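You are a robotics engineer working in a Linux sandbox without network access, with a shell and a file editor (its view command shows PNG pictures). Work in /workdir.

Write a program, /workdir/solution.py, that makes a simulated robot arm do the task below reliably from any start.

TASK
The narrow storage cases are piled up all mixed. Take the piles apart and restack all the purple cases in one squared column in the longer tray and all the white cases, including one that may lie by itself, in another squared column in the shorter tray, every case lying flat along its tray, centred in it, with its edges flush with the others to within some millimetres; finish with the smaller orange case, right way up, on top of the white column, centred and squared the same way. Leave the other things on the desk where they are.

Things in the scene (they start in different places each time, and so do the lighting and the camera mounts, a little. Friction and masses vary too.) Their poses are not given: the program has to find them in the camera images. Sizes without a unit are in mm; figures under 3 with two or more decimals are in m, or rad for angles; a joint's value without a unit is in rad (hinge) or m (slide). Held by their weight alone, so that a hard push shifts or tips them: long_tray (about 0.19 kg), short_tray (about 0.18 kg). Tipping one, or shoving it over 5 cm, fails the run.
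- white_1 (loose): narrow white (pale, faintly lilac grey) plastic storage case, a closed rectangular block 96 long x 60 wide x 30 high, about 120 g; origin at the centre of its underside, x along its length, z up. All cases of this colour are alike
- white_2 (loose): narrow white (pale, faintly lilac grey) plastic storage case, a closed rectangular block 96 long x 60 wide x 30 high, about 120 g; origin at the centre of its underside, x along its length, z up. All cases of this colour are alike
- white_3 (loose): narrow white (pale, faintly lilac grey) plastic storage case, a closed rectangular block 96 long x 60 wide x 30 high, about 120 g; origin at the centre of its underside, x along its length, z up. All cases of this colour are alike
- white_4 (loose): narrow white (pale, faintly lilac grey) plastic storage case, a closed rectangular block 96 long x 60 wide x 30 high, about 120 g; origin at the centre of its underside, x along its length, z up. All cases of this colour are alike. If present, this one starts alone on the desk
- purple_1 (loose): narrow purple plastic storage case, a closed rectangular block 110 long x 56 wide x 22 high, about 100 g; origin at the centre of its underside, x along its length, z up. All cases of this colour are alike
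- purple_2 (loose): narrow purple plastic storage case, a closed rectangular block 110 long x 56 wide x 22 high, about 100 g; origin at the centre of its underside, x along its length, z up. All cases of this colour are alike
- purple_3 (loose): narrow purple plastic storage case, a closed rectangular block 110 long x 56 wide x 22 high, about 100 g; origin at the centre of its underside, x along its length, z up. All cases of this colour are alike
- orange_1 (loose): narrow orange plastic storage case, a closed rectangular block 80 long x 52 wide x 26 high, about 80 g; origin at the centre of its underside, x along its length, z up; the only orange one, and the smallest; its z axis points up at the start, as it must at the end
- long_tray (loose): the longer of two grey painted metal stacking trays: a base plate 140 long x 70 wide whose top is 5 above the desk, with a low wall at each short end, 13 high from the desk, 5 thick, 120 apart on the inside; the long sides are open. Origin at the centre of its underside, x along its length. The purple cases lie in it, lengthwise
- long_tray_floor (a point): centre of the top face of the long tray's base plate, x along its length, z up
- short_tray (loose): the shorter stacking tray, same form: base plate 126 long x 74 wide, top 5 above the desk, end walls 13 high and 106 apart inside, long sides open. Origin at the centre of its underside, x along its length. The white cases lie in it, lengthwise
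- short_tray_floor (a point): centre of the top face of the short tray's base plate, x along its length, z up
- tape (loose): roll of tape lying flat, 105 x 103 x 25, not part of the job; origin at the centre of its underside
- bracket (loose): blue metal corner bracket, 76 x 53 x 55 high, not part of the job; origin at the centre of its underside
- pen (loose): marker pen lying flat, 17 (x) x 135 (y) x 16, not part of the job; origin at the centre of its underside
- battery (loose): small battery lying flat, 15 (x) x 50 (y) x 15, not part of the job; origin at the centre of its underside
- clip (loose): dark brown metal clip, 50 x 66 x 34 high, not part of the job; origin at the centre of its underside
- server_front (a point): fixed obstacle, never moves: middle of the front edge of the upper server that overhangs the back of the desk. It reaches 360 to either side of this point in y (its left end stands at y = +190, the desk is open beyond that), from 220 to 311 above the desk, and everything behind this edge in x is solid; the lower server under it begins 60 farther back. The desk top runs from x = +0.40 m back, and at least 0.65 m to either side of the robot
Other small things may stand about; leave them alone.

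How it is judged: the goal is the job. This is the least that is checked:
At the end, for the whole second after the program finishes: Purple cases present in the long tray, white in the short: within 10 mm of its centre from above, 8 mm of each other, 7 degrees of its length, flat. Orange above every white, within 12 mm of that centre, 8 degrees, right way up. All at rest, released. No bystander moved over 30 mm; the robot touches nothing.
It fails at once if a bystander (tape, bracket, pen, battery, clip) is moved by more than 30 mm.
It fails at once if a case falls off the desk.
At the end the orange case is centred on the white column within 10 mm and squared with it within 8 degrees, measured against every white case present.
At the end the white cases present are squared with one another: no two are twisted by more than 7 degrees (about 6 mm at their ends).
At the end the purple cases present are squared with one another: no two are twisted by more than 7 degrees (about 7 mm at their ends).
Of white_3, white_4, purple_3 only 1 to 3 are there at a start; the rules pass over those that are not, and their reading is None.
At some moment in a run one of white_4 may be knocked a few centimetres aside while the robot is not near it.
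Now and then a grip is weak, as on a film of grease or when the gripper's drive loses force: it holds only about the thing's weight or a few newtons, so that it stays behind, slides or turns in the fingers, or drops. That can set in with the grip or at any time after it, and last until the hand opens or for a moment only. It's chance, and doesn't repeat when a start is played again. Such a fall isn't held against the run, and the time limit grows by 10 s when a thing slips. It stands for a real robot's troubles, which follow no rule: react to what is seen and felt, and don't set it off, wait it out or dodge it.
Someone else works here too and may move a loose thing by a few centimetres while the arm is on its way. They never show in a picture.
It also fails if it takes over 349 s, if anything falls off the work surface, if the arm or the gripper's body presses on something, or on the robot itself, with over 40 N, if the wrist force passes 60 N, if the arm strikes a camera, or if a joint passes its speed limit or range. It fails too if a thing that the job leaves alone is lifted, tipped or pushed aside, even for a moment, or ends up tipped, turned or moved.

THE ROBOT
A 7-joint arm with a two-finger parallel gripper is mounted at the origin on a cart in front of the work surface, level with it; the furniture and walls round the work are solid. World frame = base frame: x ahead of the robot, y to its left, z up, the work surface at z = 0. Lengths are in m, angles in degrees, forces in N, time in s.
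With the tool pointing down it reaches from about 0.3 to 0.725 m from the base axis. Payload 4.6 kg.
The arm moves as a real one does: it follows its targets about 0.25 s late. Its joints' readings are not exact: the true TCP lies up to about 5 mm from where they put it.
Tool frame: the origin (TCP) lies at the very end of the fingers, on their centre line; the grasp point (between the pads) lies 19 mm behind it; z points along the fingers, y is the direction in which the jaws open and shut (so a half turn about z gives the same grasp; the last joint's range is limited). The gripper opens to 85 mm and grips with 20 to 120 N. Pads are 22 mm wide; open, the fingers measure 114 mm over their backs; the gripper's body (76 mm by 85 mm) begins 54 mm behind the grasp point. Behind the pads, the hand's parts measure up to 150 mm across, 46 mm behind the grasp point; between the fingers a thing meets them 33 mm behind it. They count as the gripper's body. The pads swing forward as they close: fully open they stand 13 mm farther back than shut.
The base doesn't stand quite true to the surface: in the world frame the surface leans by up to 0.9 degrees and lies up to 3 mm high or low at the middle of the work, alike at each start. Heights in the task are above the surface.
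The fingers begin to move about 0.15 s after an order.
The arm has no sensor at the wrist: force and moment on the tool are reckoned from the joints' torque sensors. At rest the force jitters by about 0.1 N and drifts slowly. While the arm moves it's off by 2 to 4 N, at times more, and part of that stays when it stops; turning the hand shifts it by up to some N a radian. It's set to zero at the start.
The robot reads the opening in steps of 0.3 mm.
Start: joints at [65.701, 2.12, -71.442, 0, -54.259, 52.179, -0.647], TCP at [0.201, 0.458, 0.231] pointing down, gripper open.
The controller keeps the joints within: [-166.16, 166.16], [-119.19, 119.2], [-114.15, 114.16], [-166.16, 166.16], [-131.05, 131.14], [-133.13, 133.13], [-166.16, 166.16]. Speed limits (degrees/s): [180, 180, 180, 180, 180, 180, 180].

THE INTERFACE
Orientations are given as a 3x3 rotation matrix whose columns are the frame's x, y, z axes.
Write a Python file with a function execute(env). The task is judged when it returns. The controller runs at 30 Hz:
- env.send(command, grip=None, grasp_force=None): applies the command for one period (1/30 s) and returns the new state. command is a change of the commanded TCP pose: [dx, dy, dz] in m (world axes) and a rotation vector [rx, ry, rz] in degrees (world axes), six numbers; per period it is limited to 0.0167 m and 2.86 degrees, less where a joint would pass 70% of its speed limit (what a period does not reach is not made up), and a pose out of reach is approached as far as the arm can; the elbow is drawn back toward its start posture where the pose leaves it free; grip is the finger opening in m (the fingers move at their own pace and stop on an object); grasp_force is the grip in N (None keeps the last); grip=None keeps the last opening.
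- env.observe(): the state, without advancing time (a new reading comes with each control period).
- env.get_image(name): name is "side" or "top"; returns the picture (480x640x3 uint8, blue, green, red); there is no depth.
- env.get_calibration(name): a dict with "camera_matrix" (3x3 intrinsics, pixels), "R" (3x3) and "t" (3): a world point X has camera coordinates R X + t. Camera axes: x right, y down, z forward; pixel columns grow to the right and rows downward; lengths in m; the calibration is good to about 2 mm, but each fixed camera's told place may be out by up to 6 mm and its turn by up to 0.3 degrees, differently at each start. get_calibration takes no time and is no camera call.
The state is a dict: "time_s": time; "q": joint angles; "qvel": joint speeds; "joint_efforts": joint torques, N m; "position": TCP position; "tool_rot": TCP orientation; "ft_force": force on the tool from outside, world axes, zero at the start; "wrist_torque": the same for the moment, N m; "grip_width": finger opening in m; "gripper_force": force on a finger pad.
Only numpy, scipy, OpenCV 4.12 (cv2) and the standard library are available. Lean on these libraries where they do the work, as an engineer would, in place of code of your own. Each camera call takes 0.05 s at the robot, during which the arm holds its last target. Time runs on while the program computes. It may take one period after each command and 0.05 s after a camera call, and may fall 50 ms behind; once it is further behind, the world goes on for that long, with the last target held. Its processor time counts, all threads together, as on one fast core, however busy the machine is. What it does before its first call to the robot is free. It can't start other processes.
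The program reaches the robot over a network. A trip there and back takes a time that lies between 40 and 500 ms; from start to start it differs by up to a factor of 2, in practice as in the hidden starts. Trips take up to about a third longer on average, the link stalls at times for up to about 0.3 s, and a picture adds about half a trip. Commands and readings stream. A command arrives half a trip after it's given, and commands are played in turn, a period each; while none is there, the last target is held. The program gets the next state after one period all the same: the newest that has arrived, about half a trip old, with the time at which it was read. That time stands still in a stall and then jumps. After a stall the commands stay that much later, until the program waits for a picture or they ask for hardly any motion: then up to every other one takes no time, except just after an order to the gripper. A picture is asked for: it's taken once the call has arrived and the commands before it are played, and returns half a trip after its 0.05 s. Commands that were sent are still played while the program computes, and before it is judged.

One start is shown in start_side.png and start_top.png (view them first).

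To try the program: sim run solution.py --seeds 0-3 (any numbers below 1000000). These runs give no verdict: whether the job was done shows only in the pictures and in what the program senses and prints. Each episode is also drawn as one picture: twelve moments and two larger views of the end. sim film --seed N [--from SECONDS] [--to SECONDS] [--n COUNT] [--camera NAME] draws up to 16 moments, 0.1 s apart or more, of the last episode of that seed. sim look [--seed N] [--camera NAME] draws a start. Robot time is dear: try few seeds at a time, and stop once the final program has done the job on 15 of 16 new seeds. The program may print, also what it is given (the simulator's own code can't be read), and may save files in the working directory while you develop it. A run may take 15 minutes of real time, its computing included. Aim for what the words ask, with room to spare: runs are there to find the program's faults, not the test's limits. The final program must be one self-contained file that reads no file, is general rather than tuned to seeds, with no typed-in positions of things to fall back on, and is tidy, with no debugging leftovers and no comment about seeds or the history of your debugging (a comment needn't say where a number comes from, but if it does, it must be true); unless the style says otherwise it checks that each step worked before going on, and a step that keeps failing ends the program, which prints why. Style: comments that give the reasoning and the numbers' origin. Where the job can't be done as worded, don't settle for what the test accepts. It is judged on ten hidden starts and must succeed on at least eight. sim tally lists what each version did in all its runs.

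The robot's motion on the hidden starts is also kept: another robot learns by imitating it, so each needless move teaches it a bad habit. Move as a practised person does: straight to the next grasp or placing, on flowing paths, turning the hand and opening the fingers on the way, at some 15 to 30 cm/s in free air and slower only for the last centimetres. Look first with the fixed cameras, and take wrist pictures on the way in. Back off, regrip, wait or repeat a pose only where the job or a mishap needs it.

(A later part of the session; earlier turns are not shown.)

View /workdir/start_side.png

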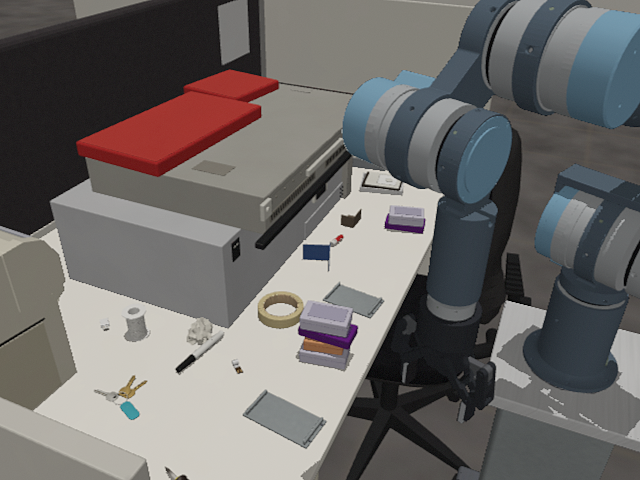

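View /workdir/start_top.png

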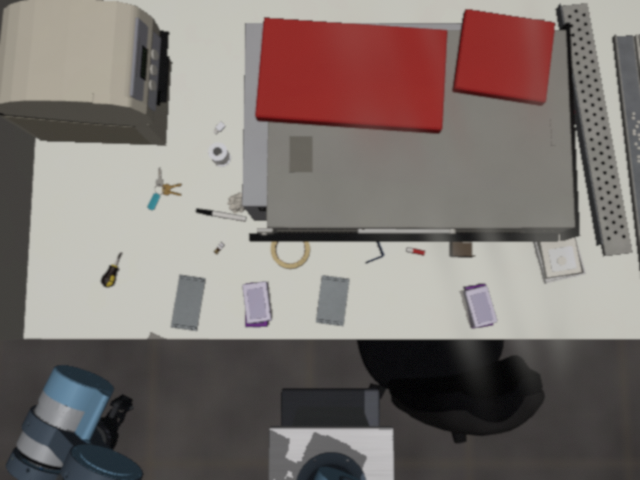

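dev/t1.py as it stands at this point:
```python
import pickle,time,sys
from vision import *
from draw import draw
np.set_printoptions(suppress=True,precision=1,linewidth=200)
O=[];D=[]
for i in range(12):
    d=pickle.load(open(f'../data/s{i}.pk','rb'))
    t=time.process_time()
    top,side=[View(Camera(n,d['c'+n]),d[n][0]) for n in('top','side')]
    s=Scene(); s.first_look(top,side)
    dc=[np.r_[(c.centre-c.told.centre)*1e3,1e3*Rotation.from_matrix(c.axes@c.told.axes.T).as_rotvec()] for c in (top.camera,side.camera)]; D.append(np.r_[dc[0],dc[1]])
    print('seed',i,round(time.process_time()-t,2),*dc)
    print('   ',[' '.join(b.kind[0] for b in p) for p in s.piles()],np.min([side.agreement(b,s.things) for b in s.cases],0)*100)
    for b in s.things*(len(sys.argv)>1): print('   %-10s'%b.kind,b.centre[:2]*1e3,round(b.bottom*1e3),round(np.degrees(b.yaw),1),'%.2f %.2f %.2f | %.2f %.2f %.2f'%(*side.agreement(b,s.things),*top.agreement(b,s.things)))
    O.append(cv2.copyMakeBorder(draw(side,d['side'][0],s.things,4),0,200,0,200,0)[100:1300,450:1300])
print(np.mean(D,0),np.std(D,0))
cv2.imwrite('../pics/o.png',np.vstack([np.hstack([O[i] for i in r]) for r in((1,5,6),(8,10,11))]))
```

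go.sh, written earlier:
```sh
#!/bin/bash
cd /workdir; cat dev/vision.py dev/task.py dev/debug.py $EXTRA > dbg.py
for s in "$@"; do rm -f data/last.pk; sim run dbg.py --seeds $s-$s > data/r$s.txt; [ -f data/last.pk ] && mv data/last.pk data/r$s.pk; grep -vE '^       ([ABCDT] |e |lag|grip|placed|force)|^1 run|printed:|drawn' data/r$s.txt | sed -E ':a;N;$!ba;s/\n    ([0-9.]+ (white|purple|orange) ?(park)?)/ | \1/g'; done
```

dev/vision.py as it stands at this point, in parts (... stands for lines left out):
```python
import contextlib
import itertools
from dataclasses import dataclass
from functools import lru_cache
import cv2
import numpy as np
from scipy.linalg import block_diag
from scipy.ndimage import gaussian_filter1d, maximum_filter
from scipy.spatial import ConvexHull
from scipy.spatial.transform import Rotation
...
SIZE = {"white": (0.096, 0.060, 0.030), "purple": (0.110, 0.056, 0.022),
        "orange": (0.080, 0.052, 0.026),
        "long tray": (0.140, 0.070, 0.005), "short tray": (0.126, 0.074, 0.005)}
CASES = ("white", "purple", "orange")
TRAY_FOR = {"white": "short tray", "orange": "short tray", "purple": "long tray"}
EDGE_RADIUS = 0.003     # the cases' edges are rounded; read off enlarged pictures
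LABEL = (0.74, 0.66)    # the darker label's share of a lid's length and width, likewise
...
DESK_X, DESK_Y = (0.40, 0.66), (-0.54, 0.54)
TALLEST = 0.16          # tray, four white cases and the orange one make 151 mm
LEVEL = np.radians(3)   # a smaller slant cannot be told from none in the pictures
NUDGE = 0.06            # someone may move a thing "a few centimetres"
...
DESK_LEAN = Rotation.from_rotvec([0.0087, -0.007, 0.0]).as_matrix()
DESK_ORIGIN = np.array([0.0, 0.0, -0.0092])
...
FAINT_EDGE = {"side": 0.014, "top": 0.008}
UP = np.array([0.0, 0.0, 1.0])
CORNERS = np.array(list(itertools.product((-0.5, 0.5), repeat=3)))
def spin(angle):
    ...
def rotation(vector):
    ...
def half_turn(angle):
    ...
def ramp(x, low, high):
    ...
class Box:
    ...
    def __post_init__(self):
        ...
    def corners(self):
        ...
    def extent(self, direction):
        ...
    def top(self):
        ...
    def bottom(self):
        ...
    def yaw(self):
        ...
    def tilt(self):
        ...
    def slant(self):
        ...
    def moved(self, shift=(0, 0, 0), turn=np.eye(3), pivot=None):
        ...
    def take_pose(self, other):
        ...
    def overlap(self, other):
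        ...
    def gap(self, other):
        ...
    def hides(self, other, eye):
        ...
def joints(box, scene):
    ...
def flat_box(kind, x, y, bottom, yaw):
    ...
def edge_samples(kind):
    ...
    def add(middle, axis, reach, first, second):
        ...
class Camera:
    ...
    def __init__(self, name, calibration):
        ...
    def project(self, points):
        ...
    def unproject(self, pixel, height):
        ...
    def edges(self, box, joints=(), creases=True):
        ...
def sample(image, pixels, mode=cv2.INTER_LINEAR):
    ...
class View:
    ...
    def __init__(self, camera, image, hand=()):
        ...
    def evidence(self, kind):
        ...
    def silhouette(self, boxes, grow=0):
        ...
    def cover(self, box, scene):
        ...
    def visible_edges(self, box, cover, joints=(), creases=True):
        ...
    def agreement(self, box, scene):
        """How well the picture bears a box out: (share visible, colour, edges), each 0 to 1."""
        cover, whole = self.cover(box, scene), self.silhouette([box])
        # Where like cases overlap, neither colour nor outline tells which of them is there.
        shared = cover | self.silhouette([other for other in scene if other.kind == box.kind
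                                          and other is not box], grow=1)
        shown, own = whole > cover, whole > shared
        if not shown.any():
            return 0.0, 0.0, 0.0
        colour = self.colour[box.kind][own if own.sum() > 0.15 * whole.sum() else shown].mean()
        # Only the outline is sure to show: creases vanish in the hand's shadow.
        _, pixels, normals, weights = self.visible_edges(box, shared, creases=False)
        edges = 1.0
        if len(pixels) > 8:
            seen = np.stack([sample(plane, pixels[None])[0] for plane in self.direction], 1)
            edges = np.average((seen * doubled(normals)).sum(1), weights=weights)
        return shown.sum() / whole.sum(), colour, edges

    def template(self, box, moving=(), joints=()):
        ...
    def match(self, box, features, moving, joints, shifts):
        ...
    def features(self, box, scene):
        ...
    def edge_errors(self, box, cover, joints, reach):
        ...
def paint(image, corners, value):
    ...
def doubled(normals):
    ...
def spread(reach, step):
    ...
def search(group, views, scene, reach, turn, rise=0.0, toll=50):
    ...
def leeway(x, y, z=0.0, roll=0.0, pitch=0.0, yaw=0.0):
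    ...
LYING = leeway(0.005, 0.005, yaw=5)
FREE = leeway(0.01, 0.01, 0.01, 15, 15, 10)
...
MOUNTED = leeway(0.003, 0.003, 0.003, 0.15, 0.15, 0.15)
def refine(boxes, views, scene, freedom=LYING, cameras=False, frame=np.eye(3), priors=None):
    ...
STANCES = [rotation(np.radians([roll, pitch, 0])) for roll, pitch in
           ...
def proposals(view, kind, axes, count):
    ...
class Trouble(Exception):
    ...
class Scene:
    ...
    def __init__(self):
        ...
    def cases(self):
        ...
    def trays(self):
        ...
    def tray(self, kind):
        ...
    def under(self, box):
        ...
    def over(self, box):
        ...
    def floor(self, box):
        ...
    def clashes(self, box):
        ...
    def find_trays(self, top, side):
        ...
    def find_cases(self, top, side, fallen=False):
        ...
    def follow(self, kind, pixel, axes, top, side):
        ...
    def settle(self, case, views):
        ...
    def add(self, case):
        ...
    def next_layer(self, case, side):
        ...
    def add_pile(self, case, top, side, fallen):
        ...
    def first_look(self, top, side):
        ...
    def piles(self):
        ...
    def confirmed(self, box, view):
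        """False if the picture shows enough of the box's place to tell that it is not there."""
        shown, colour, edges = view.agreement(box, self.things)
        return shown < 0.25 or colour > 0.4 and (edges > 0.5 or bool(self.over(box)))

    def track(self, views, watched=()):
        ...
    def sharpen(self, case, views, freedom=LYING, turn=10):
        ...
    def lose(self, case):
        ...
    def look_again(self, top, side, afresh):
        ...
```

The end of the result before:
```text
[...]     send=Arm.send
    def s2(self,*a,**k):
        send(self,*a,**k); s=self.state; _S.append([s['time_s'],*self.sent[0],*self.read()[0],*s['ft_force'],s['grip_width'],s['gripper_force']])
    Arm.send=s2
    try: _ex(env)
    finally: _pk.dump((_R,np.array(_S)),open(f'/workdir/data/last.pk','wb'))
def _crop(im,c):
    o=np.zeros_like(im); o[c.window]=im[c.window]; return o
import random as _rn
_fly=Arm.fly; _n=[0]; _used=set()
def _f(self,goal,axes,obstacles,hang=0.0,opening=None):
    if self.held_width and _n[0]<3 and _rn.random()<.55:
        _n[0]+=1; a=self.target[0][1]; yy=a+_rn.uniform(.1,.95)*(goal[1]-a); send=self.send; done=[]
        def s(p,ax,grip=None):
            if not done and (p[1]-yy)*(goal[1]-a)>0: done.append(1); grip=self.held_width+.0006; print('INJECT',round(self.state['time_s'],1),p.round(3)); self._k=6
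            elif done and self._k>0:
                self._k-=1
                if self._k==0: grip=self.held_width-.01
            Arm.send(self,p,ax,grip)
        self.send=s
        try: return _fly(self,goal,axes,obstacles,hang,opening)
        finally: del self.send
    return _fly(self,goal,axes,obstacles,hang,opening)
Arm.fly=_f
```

```bash
cd /workdir; sed -n 320,450p dev/vision.py; cat dev/t6.py dev/ed.py; sim tally | tail -30
```

```text
        template = np.zeros((height, width, 3), np.float32)
        # Weighted so that the box's area and its edges count about the same.
        paint(template, corners - low, (0, 0, 0.15))
        _, pixels, normals, weights = self.camera.edges(box, joints)
        column, row = np.rint(pixels - low).astype(int).T
        np.add.at(template[..., :2], (row, column), doubled(normals) * weights[:, None])
        for other in moving:
            if other is not box and other.hides(box, self.camera.centre):
                paint(template, self.camera.project(other.corners) - low, (0, 0, 0))
        return template, low

    def match(self, box, features, moving, joints, shifts):
        """The box's score at each pixel shift; the `moving` boxes go along and may hide it."""
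        template, low = self.template(box, moving, joints)
        first = shifts.min(0)
        patch = cv2.warpAffine(features, np.float32(np.c_[np.eye(2), -(low + first)]),
                               tuple(template.shape[1::-1] + shifts.max(0) - first),
                               flags=cv2.INTER_NEAREST)
        scores = cv2.matchTemplate(patch, template, cv2.TM_CCORR)
        return scores[shifts[:, 1] - first[1], shifts[:, 0] - first[0]]

    def features(self, box, scene):
        """Edge and colour evidence for the box, with nothing where others would hide it."""
        if box.kind not in self.stacked:
            self.stacked[box.kind] = cv2.merge([*self.direction, self.evidence(box.kind)])
        features = cv2.copyTo(self.stacked[box.kind], 1 - self.cover(box, scene))
        # Colour that a like case behind accounts for is no evidence for this one.
        alike = [other for other in scene if other.kind == box.kind and other is not box]
        if alike:
            colour = features[..., 2]
            np.minimum(colour, 0, out=colour, where=self.silhouette(alike) > 0)
        return features

    def edge_errors(self, box, cover, joints, reach):
        """Seek the picture's edge across each of the box's, within about `reach` pixels.

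        Returns the points, the pixels gained per metre that a point moves, the pixels
        to go, and a weight.
        """
        points, pixels, normals, weights = self.visible_edges(box, cover, joints)
        if not len(points):
            return points, points, weights, weights
        offsets = np.linspace(-3, 3, 25)
        line = sample(self.gradient, pixels[:, None] + offsets[:, None] * normals[:, None],
                      cv2.INTER_CUBIC)
        nx, ny = normals.T
        slope = np.sqrt(np.maximum(np.einsum("pok,pk->po", line,
                                             np.c_[nx * nx, 2 * nx * ny, ny * ny]), 0))
        peaks = np.zeros_like(slope, bool)
        peaks[:, 1:-1] = (slope[:, 1:-1] >= slope[:, :-2]) & (slope[:, 1:-1] > slope[:, 2:])
        merit = peaks * np.sqrt(slope) * np.exp(-0.5 * (offsets / reach) ** 2)
        best = merit.argmax(1)
        errors, strength = offsets[best], (peaks * slope)[np.arange(len(best)), best]
        gains = np.stack([((self.camera.project(points + 0.001 * axis) - pixels) * normals).sum(1)
                          for axis in np.eye(3)], 1) / 0.001
        weights = weights * strength / (strength + 0.02) / (1 + (errors / (0.6 * reach)) ** 2)
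        return points, gains, errors, weights


def paint(image, corners, value):
    """Fill the convex hull of some points, to a sixteenth of a pixel."""
    cv2.fillConvexPoly(image, cv2.convexHull(np.int32(np.rint(16 * corners))), value, shift=4)


def doubled(normals):
    nx, ny = normals.T
    return np.c_[nx * nx - ny * ny, 2 * nx * ny]


# ---------------------------------------------------------------- fitting boxes to pictures

def spread(reach, step):
    count = int(round(reach / step))
    return step * np.arange(-count, count + 1)


def search(group, views, scene, reach, turn, rise=0.0, toll=50):
    """Try a group of boxes, as one body, over a grid of shifts and turns (degrees).

    A shift costs `toll` per metre; the default only breaks ties.
    Returns the best score, the boxes at that pose, and the score for leaving them be.
    """
    pivot = np.mean([box.centre for box in group], axis=0)
    others = [box for box in scene if box not in group]
    grid = np.stack(np.meshgrid(spread(reach, 0.002), spread(reach, 0.002),
                                spread(rise, 0.002)), -1).reshape(-1, 3)
    angles = np.radians(spread(turn, 5))
    poses = [[box.moved(turn=spin(angle), pivot=pivot) for box in group] for angle in angles]
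    scores = np.zeros((len(angles), len(grid)))
    for view, (k, box) in itertools.product(views, enumerate(group)):
        project = view.camera.project
        shifts = np.rint(project(box.centre + grid) - project(box.centre)).astype(int)
        features, hidden = view.features(box, others), joints(box, scene)
        for score, pose in zip(scores, poses):
            score += view.match(pose[k], features, pose, hidden, shifts)
    scores -= toll * np.linalg.norm(grid, axis=1)
    a, g = np.unravel_index(scores.argmax(), scores.shape)
    near = np.linalg.norm(grid, axis=1) < 0.003
    return scores[a, g], [box.moved(grid[g]) for box in poses[a]], scores[len(angles) // 2, near].max()


def leeway(x, y, z=0.0, roll=0.0, pitch=0.0, yaw=0.0):
    """How far a pose may be expected to be off, in metres and degrees; 0 locks it."""
    return np.maximum([x, y, z, *np.radians([roll, pitch, yaw])], 1e-6)


LYING = leeway(0.005, 0.005, yaw=5)
FREE = leeway(0.01, 0.01, 0.01, 15, 15, 10)
# The task allows a camera's told pose 6 mm and 0.3 degrees at most: about half as a rule.
MOUNTED = leeway(0.003, 0.003, 0.003, 0.15, 0.15, 0.15)


def refine(boxes, views, scene, freedom=LYING, cameras=False, frame=np.eye(3), priors=None):
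    """Pull the boxes' edges onto the pictures' edges (robust Gauss-Newton with priors).

    `freedom` is given along the axes of `frame`. With `cameras` their poses are fitted too.
    """
    parts = list(boxes) + [view.camera for view in views] * cameras
    priors = (priors or [box.moved() for box in boxes]) + [v.camera.told for v in views] * cameras
    both = block_diag(frame, frame)
    stiffness = block_diag(*[both / freedom ** 2 @ both.T] * len(boxes),
                           *[np.diag(MOUNTED ** -2)] * (len(parts) - len(boxes)))
    covers = {(box, view): view.cover(box, scene) for box in boxes for view in views}
    for reach in (2.0, 1.5, 1.2, 1.0):
        drift = np.concatenate([(*(part.centre - prior.centre),
                                 *Rotation.from_matrix(part.axes @ prior.axes.T).as_rotvec())
                                for part, prior in zip(parts, priors)])
        normal, pull = stiffness.copy(), -stiffness @ drift
        for (box, view), cover in covers.items():
            points, gains, errors, weights = view.edge_errors(box, cover, joints(box, scene), reach)
            jacobian = np.zeros((len(points), len(parts), 6))
from rp import *
for seed in sys.argv[1:]:
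    R=load(seed); out=[];n=0
    for i,r in enumerate(R[2:-1],2):
        if r['name']!='side': continue
        v,th=mk(r); nx=[Box(*b) for b in R[i+1]['things']]
        s=Scene(); s.things=th; tcp=v.hand[-2].centre*.5+v.hand[-4].centre*.5
        if len(th)<len(R[2]['things']):
            if r['state']['grip_width']>.07: s.things=nx
            else: k=min(CASES,key=lambda k:abs(SIZE[k][1]-r['state']['grip_width'])); v.hand.append(Box(k,tcp+[0,0,-.04],v.hand[0].axes))
        for tr in s.trays:
            if abs(tr.centre[1]-tcp[1])<.06:
                for b in s.over(tr):
                    n+=1; a=v.agreement(b,s.things)
                    if a[0]>.2 and (a[1]<.6 or a[2]<.62 and not s.over(b)): out.append('%.0f %s%d %.2f/%.2f/%.2f'%(r['t'],b.kind[0],b.bottom*1e3,*a))
    print(seed,n,out)
class F:
    def __init__(s,n): s.n=n; s.t=open(n).read()
    def rep(s,a,b):
        assert s.t.count(a)==1,(a,s.t.count(a)); s.t=s.t.replace(a,b); open(s.n,'w').write(s.t)
    def span(s,a,b,c):
        i=s.t.index(a); j=s.t.index(b,i); s.t=s.t[:i]+c+s.t[j:]; open(s.n,'w').write(s.t)
versions 1-6: 19 runs
version 7, dbg.py: 1 runs, on seeds 0; peak wrist force 32 N, highest fall 0 mm, largest shift of a thing to be left alone 0 mm
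version 8, dbg.py: 1 runs, on seeds 1; peak wrist force 45 N, highest fall 0 mm, largest shift of a thing to be left alone 0 mm
version 9, dbg.py: 2 runs, on seeds 1-2; peak wrist force 21 N, highest fall 0 mm, largest shift of a thing to be left alone 0 mm
version 10, dbg.py: 4 runs, on seeds 1,3-5; peak wrist force 20 N, highest fall 1 mm, largest shift of a thing to be left alone 0 mm
version 11, dbg.py: 1 runs, on seeds 1; peak wrist force 60 N, highest fall 0 mm, largest shift of a thing to be left alone 0 mm
version 12, dbg.py: 1 runs, on seeds 2; peak wrist force 14 N, highest fall 0 mm, largest shift of a thing to be left alone 0 mm
version 13, dbg.py: 2 runs, on seeds 1,4; peak wrist force 28 N, highest fall 0 mm, largest shift of a thing to be left alone 0 mm
version 14, dbg.py: 1 runs, on seeds 1; peak wrist force 21 N, highest fall 0 mm, largest shift of a thing to be left alone 0 mm
version 15, dbg.py: 2 runs, on seeds 6-7; peak wrist force 19 N, highest fall 0 mm, largest shift of a thing to be left alone 0 mm
version 16, dbg.py: 3 runs, on seeds 8-10; peak wrist force 72 N, highest fall 71 mm, largest shift of a thing to be left alone 0 mm
version 17, dbg.py: 3 runs, on seeds 8-10; peak wrist force 18 N, highest fall 65 mm, largest shift of a thing to be left alone 0 mm
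version 18, dbg.py: 4 runs, on seeds 10-13; peak wrist force 21 N, highest fall 73 mm, largest shift of a thing to be left alone 0 mm
The program as it stands hasn't run.
```

```bash
cd /workdir/dev; python - <<'E'
from ed import F
v=F('vision.py')
v.rep("""        edges = 1.0
        if len""","""        edges = 0.55    # too little outline to tell: enough to keep a box, not to add one
        if len""")
v.rep("""        return shown < 0.25 or colour > 0.4 and (edges > 0.5 or bool(self.over(box)))""",
"""        # A clear outline makes up for poor colour, as on a lid's label in the hand's shadow.
        return (shown < 0.25 or colour > 0.2 and edges > 0.85
                or colour > 0.4 and (edges > 0.5 or bool(self.over(box))))""")
E
python t1.py 2>&1 | tail -15; python t6.py 0 2 3 4 5 6 7 8 9 11 12 13
```

```text
seed 5 1.08 [ 0.3 -0.1 -0.1 -0.9  0.1  2.1] [ 0.2  1.4  0.3  0.4  0.5 -2. ]
    ['l', 's', 'w o p w', 'p w p', 'w'] [27.3 68.  82.8]
seed 6 1.08 [-0.3  0.4  1.1  0.9 -0.3 -1.1] [-0.3 -0.6  0.5  0.4  1.8  0.7]
    ['l', 's', 'p w p', 'w o p w', 'w'] [29.4 76.4 89.4]
seed 7 1.02 [ 0.1  0.2  2.8  0.1  0.1 -0.9] [-0.3 -0.2  1.4  1.6 -0.   0.7]
    ['l', 's', 'w o p', 'p w p'] [21.  53.2 78. ]
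seed 8 1.12 [-0.3 -1.4  0.2 -0.6 -0.2  0.2] [ 0.4  2.4 -2.   3.4  0.8  0.6]
    ['l', 's', 'p w p', 'w', 'w o p w'] [25.  75.5 83.5]
seed 9 0.92 [-1.  -0.2 -0.5 -0.2  1.2  3.3] [ 1.4  1.2  5.7 -3.  -1.2 -1.7]
    ['l', 's', 'w o p', 'p w', 'w'] [25.3 75.1 90.4]
seed 10 1.08 [ 0.1 -0.2  1.1 -0.3 -0.2  0.7] [-0.1 -0.1  2.  -0.6 -0.3 -0.7]
    ['l', 's', 'w', 'w o p w', 'p w p'] [21.3 61.4 65.2]
seed 11 1.24 [ 1.9 -0.7 -0.7  0.1 -2.6 -0. ] [-5.1  0.5 -2.5  0.1  3.9 -4. ]
    ['l', 's', 'w', 'w o p w', 'p w p'] [23.1 66.2 80. ]
[ 0.3 -0.4  0.7 -0.5 -0.3  0.4 -0.6  1.   1.2 -0.   0.4 -0.7] [0.7 0.5 2.  0.9 0.9 1.5 1.7 1.7 2.4 2.  1.5 1.5]
0 41 ['12 w4 0.45/0.81/0.59', '22 w34 0.66/0.87/0.55', '96 w34 0.68/0.86/0.55', '121 w64 0.80/0.91/0.55']
2 0 []
3 18 ['41 p26 0.34/0.97/0.55']
4 3 []
5 34 ['46 p26 0.36/0.96/0.55', '74 w65 0.41/0.94/0.55']
6 34 ['38 p27 0.39/0.97/0.55']
7 18 ['17 p27 0.65/0.40/0.97', '32 p27 0.44/0.94/0.55', '34 p49 0.66/0.32/0.97']
8 36 ['79 p27 0.69/0.60/0.92', '101 w64 0.67/0.95/0.61', '176 p27 0.28/0.95/0.55']
9 20 []
11 133 ['106 p26 0.52/0.97/0.55', '163 w94 0.72/0.95/0.60', '203 w35 0.93/0.72/0.52']
12 43 ['56 p27 0.52/0.95/0.55', '77 w34 0.62/0.94/0.23']
13 29 ['61 p27 0.48/0.97/0.55']
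```

```bash
cd /workdir; grep -n -B8 -A14 -E '^    7[5-9]\.' data/r12.txt | head -70; cat dev/rp.py
```

```bash
cd /workdir/dev; ./go.sh 14 15
```

```text
85-       A [ 480.5 -379.8   15. ] -8.1 [0.73 0.84 0.94]
86-       grasp [ -0.  -0. -10.] 0.06899999999999999
87-       force 20.5 [-5.4  4.7 18.6]
88-       B [ 480.6 -378.5   15. ] -8.0 [0.5  0.82 0.88]
89-       e 5.0 3.6
90-    INJECT 76.0 [0.479 0.348 0.103]
91-       C [454.1 387.  128.4] -8.6 [0.62 0.92 0.3 ]
92-       grip [-0.4 -0.  -9. ] [-25.7   0.6 -24.7] 0.8
93:    77.1 s: the case slipped out of the fingers; looking again
94-    looked [['l', 'p', 'p', 'p'], ['s', 'w', 'w'], ['w'], ['o'], ['w']] missing []
95:    79.8 white park
96-       A [480.5 395.7  50. ] -6.8 [0.75 0.96 0.89]
97-       grasp [ -0.   0. -10.] 0.085
98-       force 21.7 [-3.9  1.  15.6]
99-       B [480.6 397.   50. ] -6.7 [0.46 0.95 0.85]
100-       e 4.1 3.2
101-       C [ 477.4 -149.1   53.3] 0.2 [0.59 0.82 0.93]
102-       grip [-0.3 -0.  -9.4] [  0.3   0.  -10.2] 0.5
103-       eased 10.7
104-       D [ 476.8 -152.7   15. ] 0.2 [0.57 0.83 0.93]
105-       placed off [ 0.3 -0.1  0. ] 0.2 [-0.   3.   1.3]
106-       e 3.7 3.7
107-    91.0 s: the jaws cannot get at the white case; shifting it
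108-       shove [0.501 0.295 0.03 ] [0.555 0.309 0.03 ] True
109-    looked [['l', 'p', 'p', 'p'], ['s', 'w'], ['w'], ['o'], ['w'], ['w']] missing []
import pickle,sys
from vision import *
from draw import draw
def load(seed):
    R=pickle.load(open(f'/workdir/data/r{seed}.pk','rb'))[0]
    for r in R:
        if r['image'].ndim<3: r['image']=cv2.imdecode(r['image'],1)
    return R
def mk(r):
    c=Camera(r['name'],r['cal']); c.centre,c.axes=r['cam']; c.tray_tint=r.get("tint")
    v=View(c,r['image'],[Box(*b) for b in r['hand']]); return v,[Box(*b) for b in r['things']]
def tile(r,nxt=None,f=6):
    v,th=mk(r)
    if nxt: th=[Box(*b) for b in nxt['things']]
    im=draw(v,r['image'],th,f)
    for h in v.hand: cv2.polylines(im,[cv2.convexHull(np.int32((v.camera.project(h.corners)+.5)*f))],True,(255,0,255),1)
    c=(v.camera.project(v.hand[-2].centre*.5+v.hand[-4].centre*.5-[0,0,.02])*f).astype(int)
    im=cv2.copyMakeBorder(im,400,400,400,400,0); im=im[c[1]+400-300:c[1]+400+300,c[0]+400-250:c[0]+400+250].copy()
    cv2.putText(im,'%.1f'%r['t'],(5,25),0,.8,(0,0,255),2); return im
if __name__=='__main__':
    R=load(sys.argv[1]); a,b=map(float,sys.argv[2:4])
    T=[tile(r,R[i+1] if i+1<len(R) else None) for i,r in enumerate(R) if r['name']=='side' and a<=r['t']<=b][:12]
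    T+=[T[0]*0]*(-len(T)%4)
    cv2.imwrite('../pics/o.png',np.vstack([np.hstack(T[i:i+4]) for i in range(0,len(T),4)]))
```

```text
seed 14: ran (69.09 s, 3.67 s of it while the program computed)
  peaks (forces smoothed over 0.04 s; joint_speed as a share of its limit): {'wrist_N': 17.9, 'joint_speed': 0.24}
    [['l', 0.0], ['s', 0.19], ['w', 'o', 'p', -0.18], ['p', 'w', 'p', -0.38]] | 0.6 purple  | 10.6 purple  | 19.4 white  | 29.2 purple  | 38.8 orange park | 46.0 white  | 53.8 orange 
    looked [['l', 'p', 'p', 'p'], ['s', 'w', 'w', 'o']] missing []
    Done: both columns stand squared in their trays.
seed 15: ran (87.48 s, 5.58 s of it while the program computed)
  peaks (forces smoothed over 0.04 s; joint_speed as a share of its limit): {'wrist_N': 17.18, 'joint_speed': 0.35}; upsets: ['white_4 knocked at 31.7 s']
    [['l', -0.18], ['s', -0.38], ['w', 'o', 'p', 'w', 0.39], ['p', 'w', 'p', 0.01], ['w', 0.19]] | 0.5 white  | 11.3 purple  | 18.9 white  | 26.6 purple 
    moved ['white'] 265 30 | 34.2 purple  | 44.0 orange park | 52.9 white  | 62.7 white 
    moved ['white'] 315 222 | 72.7 orange 
    moved ['white'] 119 94
    looked [['l', 'p', 'p', 'p'], ['s', 'w', 'w', 'w', 'w', 'o']] missing []
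    Done: both columns stand squared in their trays.
```

```bash
cd /workdir; tail -42 data/r15.txt; ls pics | tail -20
```

```text
       placed off [-0.  -0.3  0. ] -0.1 [-0.1 -1.   2.2]
       e 1.8 2.1
    52.9 white 
       A [470.9 386.8  15. ] -13.0 [0.78 0.87 0.93]
       grasp [ -0.   0. -10.] 0.085
       force 21.4 [-2.2 -4.2 18.7]
       B [471.  387.5  15. ] -13.0 [0.46 0.86 0.9 ]
       e 2.6 2.4
       C [ 464.1 -375.7  111.6] 10.1 [0.69 0.89 0.8 ]
       grip [-0.4 -0.  -9.5] [-0.3 -0.  -7.9] 0.2
       eased 10.6
       D [ 463.3 -380.3   80. ] 10.0 [0.69 0.8  0.9 ]
       placed off [-0.4  0.8 -0. ] -0.2 [ 1.2 -1.   3.4]
    62.7 white 
    moved ['white'] 315 222
       A [397.7 175.8  15. ] 10.0 [0.82 0.9  0.91]
       grasp [ -0.   0. -10.] 0.085
       force 19.8 [-2.9 -2.5 19.3]
       B [397.7 176.3  15. ] 9.9 [0.51 0.89 0.91]
       e 2.9 2.5
       C [ 462.8 -370.7  141.8] 9.9 [0.71 0.87 0.85]
       grip [ 0.  -0.  -9.5] [ 0.9 -0.  -7.9] 0.3
       eased 11.0
       D [ 463.  -380.2  110. ] 9.9 [0.69 0.79 0.84]
       placed off [-0.8  0.9 -0. ] -0.2 [ 0.1 -1.3  2.5]
    72.7 orange 
       A [465.8  38.8  13. ] 0.4 [0.85 0.85 0.95]
       grasp [-0. -0. -9.] 0.085
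       force 19.8 [-3.3 -4.5 15.7]
       B [465.8  38.6  13. ] 0.3 [0.49 0.82 0.97]
       e 1.8 2.2
       C [ 464.4 -376.   167.2] 10.1 [0.62 0.76 0.96]
       grip [-0.4  0.  -8.5] [ 0.1  0.  -8.6] 0.1
    moved ['white'] 119 94
       eased 10.3
       D [ 463.4 -380.3  138. ] 10.2 [0.63 0.77 0.97]
       placed off [-0.   0.4 -0. ] 0.1 [-0.5 -1.2  2.8]
       e 2.0 1.5
    looked [['l', 'p', 'p', 'p'], ['s', 'w', 'w', 'w', 'w', 'o']] missing []
    Done: both columns stand squared in their trays.
seed 15 drawn, picture: /workdir/pics/film_46_15.png
1 run
film_36_9.png
film_37_10.png
film_38_8.png
film_39_9.png
film_40_10.png
film_41_10.png
film_42_11.png
film_43_12.png
film_44_13.png
film_45_14.png
film_46_15.png
look_1.png
look_2.png
m.png
o.png
part_0_0.png
r.png
sides.png
tops.png
z.png
```

```bash
cd /workdir/dev; grep -h moved ../data/r*.txt; cat > t7.py <<'E'
from rp import *
for seed in sys.argv[1:]:
    R=load(seed)
    for a,b in zip(R[2:],R[3:]):
        A=[Box(*x) for x in a['things']];B=[Box(*x) for x in b['things']]
        if len(A)>len(B): continue
        d=[(x.kind,(1e3*(y.centre-x.centre)).round().tolist(),round(np.degrees(half_turn(y.yaw-x.yaw)))) for x,y in zip(A,B) if x.kind==y.kind and np.linalg.norm(y.centre-x.centre)>.003]
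        if d: print(seed,round(a['t']),d)
E
python t7.py 0 3 5 6 7 14 15
```

View /workdir/pics/film_46_15.png

```text
    moved ['white'] 206 167
    moved ['white'] 712 355
    moved ['white', 'white'] 536 431
    moved ['white'] 203 167
    moved ['white'] 697 341
    moved ['white'] 245 168
    moved ['white'] 729 309
    moved ['white'] 222 73
    moved ['white', 'white', 'white'] 260 204
    moved ['white'] 358 241
    moved ['white'] 161 112
    moved ['purple', 'white', 'purple'] 378 331
    moved ['short tray', 'white'] 336 310
    moved ['white'] 82 -17
    moved ['white'] 75 19
    moved ['white', 'white'] 82 34
    moved ['white'] 239 39
    moved ['white'] 293 150
    moved ['white'] 392 180
    moved ['short tray', 'white', 'white', 'white', 'white', 'orange'] 542 514
    moved ['white'] 153 126
    moved ['white'] 359 101
    moved ['purple'] 211 149
  peaks (forces smoothed over 0.04 s; joint_speed as a share of its limit): {'wrist_N': 19.55, 'joint_speed': 0.29}; upsets: ['short_tray was moved 32 mm at 7.4 s']
    moved ['short tray'] 501 26
    moved ['purple'] 223 181
    moved ['white'] 265 30
    moved ['white'] 315 222
    moved ['white'] 119 94
  peaks (forces smoothed over 0.04 s; joint_speed as a share of its limit): {'wrist_N': 14.48, 'joint_speed': 0.18}; upsets: ['short_tray was moved 19 mm at 5.2 s']
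  peaks (forces smoothed over 0.04 s; joint_speed as a share of its limit): {'wrist_N': 17.02, 'joint_speed': 0.34}; upsets: ['short_tray was moved 25 mm at 2.6 s']
    moved ['short tray'] 394 115
    moved ['white'] 78 30
    moved ['white'] 228 140
    moved ['white'] 89 27
  peaks (forces smoothed over 0.04 s; joint_speed as a share of its limit): {'wrist_N': 17.19, 'joint_speed': 0.45}; upsets: ['short_tray was moved 16 mm at 16.6 s', 'white_4 knocked at 26.5 s']
    moved ['short tray'] 169 119
    moved ['purple'] 354 320
    moved ['purple'] 399 364
    moved ['purple'] 294 259
    moved ['purple'] 314 273
  peaks (forces smoothed over 0.04 s; joint_speed as a share of its limit): {'wrist_N': 18.29, 'joint_speed': 0.26}; upsets: ['short_tray was moved 22 mm at 8.2 s', 'white_4 knocked at 44.6 s']
    moved ['short tray'] 102 54
    moved ['orange'] 233 206
    moved ['white'] 264 48
0 25 [('white', [15.0, -29.0, 0.0], 0)]
0 54 [('orange', [3.0, -9.0, 0.0], -1), ('white', [4.0, -8.0, -0.0], 0), ('white', [3.0, -9.0, -0.0], 0)]
0 89 [('white', [-5.0, 0.0, -0.0], 0)]
0 99 [('white', [17.0, -29.0, 0.0], 0)]
0 124 [('white', [28.0, -48.0, 0.0], 1)]
3 4 [('short tray', [-13.0, 22.0, -0.0], 0)]
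3 25 [('white', [1.0, -3.0, 0.0], 5)]
5 27 [('white', [47.0, -13.0, 0.0], 2)]
5 32 [('white', [4.0, -1.0, 0.0], 2), ('white', [20.0, -4.0, 0.0], -2)]
6 9 [('white', [2.0, 43.0, -0.0], 1)]
7 19 [('white', [-2.0, 4.0, -0.0], 3)]
7 28 [('purple', [0.0, -6.0, 0.0], 10)]
14 48 [('white', [-0.0, -3.0, -0.0], -1)]
15 33 [('white', [-61.0, -11.0, -0.0], 1)]
15 66 [('white', [-8.0, -2.0, 0.0], 0)]
```

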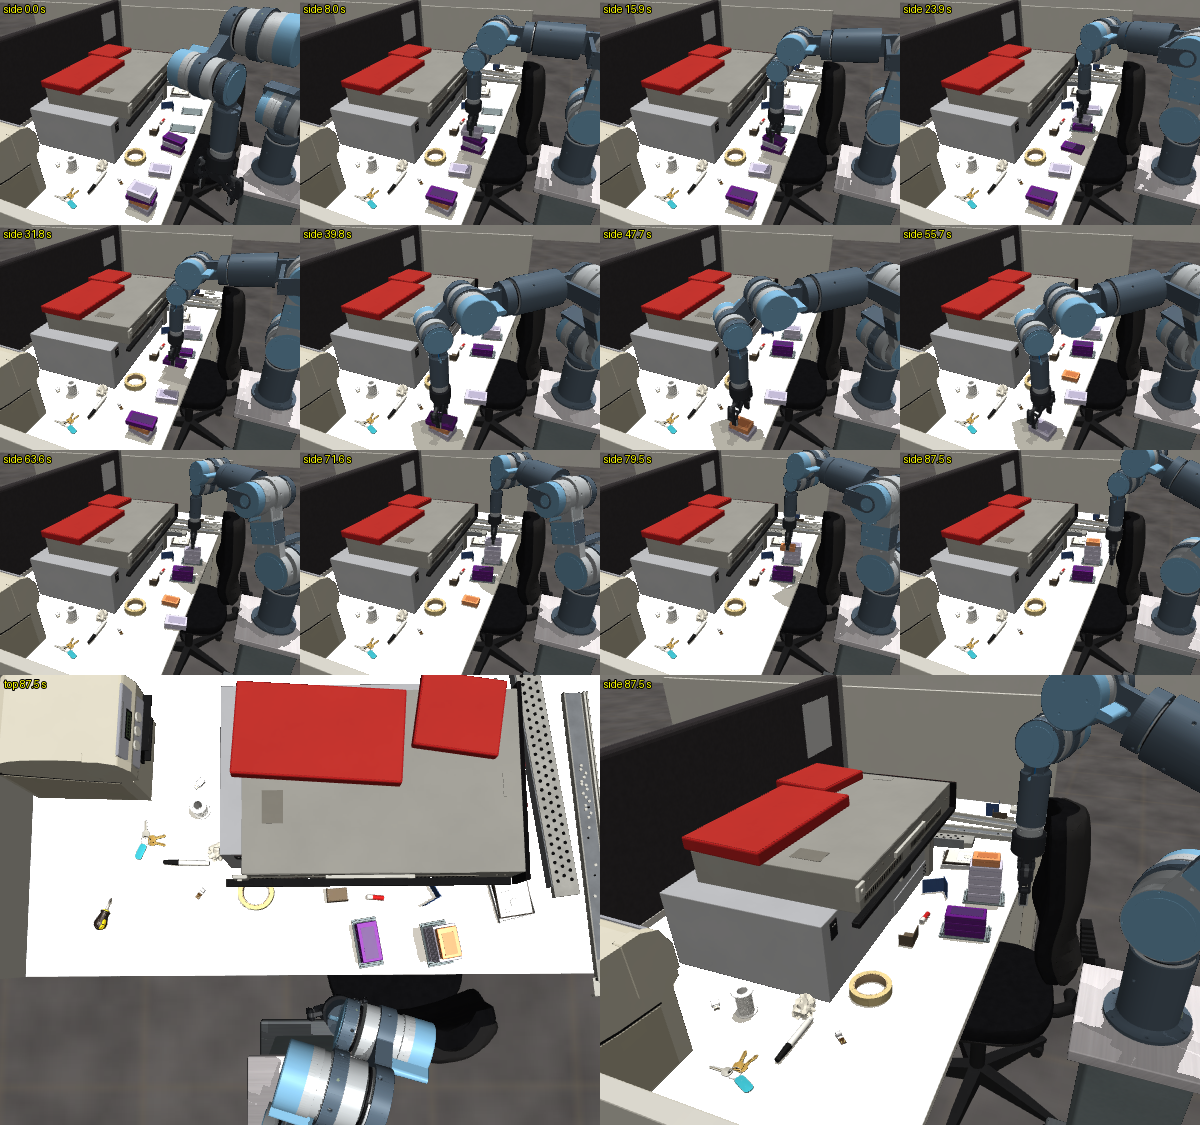

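```bash
cd /workdir/dev; grep -ho "upsets.*" ../data/r*.txt; python - <<'E'
from ed import F
v=F('vision.py')
v.rep("""NUDGE = 0.06            # someone may move a thing "a few centimetres\"""","""NUDGE = 0.07            # a thing may be moved "a few centimetres"; knocks measured up to 69 mm""")
E
EXTRA=dev/drop.py ./go.sh 10 16
```

```text
upsets: ['white_4 knocked at 52.8 s']
upsets: ['white_4 knocked at 38.6 s']
upsets: ['white_4 knocked at 61.2 s']
upsets: ['white_4 knocked at 29.3 s']
upsets: ['white_4 knocked at 11.3 s']
upsets: ['short_tray was moved 32 mm at 7.4 s']
upsets: ['white_4 knocked at 31.7 s']
upsets: ['short_tray was moved 19 mm at 5.2 s']
upsets: ['short_tray was moved 25 mm at 2.6 s']
upsets: ['white_4 knocked at 22.1 s']
upsets: ['white_4 knocked at 8.3 s']
upsets: ['short_tray was moved 16 mm at 16.6 s', 'white_4 knocked at 26.5 s']
upsets: ['short_tray was moved 22 mm at 8.2 s', 'white_4 knocked at 44.6 s']
seed 10: ran (117.26 s, 10.98 s of it while the program computed)
  peaks (forces smoothed over 0.04 s; joint_speed as a share of its limit): {'wrist_N': 21.07, 'joint_speed': 0.26}; upsets: ['white_4 knocked at 53.5 s']
    [['l', 0.38], ['s', 0.01], ['w', 0.19], ['w', 'o', 'p', 'w', -0.18], ['p', 'w', 'p', -0.36]] | 0.5 white 
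    INJECT 7.4 [ 0.464 -0.112  0.112]
    8.0 s: the case slipped out of the fingers; looking again
    looked [['l'], ['s'], ['w'], ['w', 'o', 'p'], ['p', 'w', 'p'], ['w']] missing [] | 10.7 purple 
    INJECT 17.6 [0.477 0.279 0.075]
    18.2 s: the case slipped out of the fingers; looking again
    looked [['l'], ['s'], ['w'], ['w', 'o'], ['p', 'w', 'p'], ['w'], ['p']] missing [] | 21.1 purple  | 29.8 white 
    INJECT 35.7 [ 0.494 -0.013  0.056]
    36.5 s: the case slipped out of the fingers; looking again
    looked [['l', 'p'], ['s', 'w'], ['w'], ['w', 'o'], ['p', 'w', 'p']] missing [] | 39.3 white  | 46.8 purple 
    moved ['purple', 'white', 'purple'] 379 336
    moved ['white'] 85 -24 | 56.7 white 
    62.6 s: the grip feels weak; gripping again
    63.8 s: the grip feels weak; gripping again | 69.1 purple  | 79.0 orange park | 87.3 white  | 94.3 white  | 103.0 orange 
    looked [['l', 'p', 'p', 'p'], ['s', 'w', 'w', 'w', 'w', 'o']] missing []
    Done: both columns stand squared in their trays.
seed 16: ran (83.02 s, 6.97 s of it while the program computed)
  peaks (forces smoothed over 0.04 s; joint_speed as a share of its limit): {'wrist_N': 18.06, 'joint_speed': 0.26}; upsets: ['short_tray was moved 20 mm at 3.2 s']
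    [['l', 0.19], ['s', 0.0], ['w', 0.38], ['w', 'o', 'p', -0.19], ['p', 'w', -0.39]] | 0.5 purple 
    moved ['short tray'] 280 187
    INJECT 7.9 [0.47  0.078 0.077]
    8.7 s: the case slipped out of the fingers; looking again
    looked [['l'], ['s'], ['w'], ['w', 'o'], ['p', 'w'], ['p']] missing [] | 11.9 purple  | 19.8 white  | 28.9 purple  | 37.9 orange park
    INJECT 43.2 [ 0.476 -0.317  0.048] | 45.6 white 
    INJECT 50.0 [ 0.483 -0.009  0.073]
    50.7 s: the case slipped out of the fingers; looking again
    looked [['l', 'p', 'p'], ['s', 'w', 'w'], ['w'], ['o']] missing [] | 53.4 white  | 61.2 white  | 69.8 orange 
    looked [['l', 'p', 'p'], ['s', 'w', 'w', 'w', 'o']] missing []
    Done: both columns stand squared in their trays.
```

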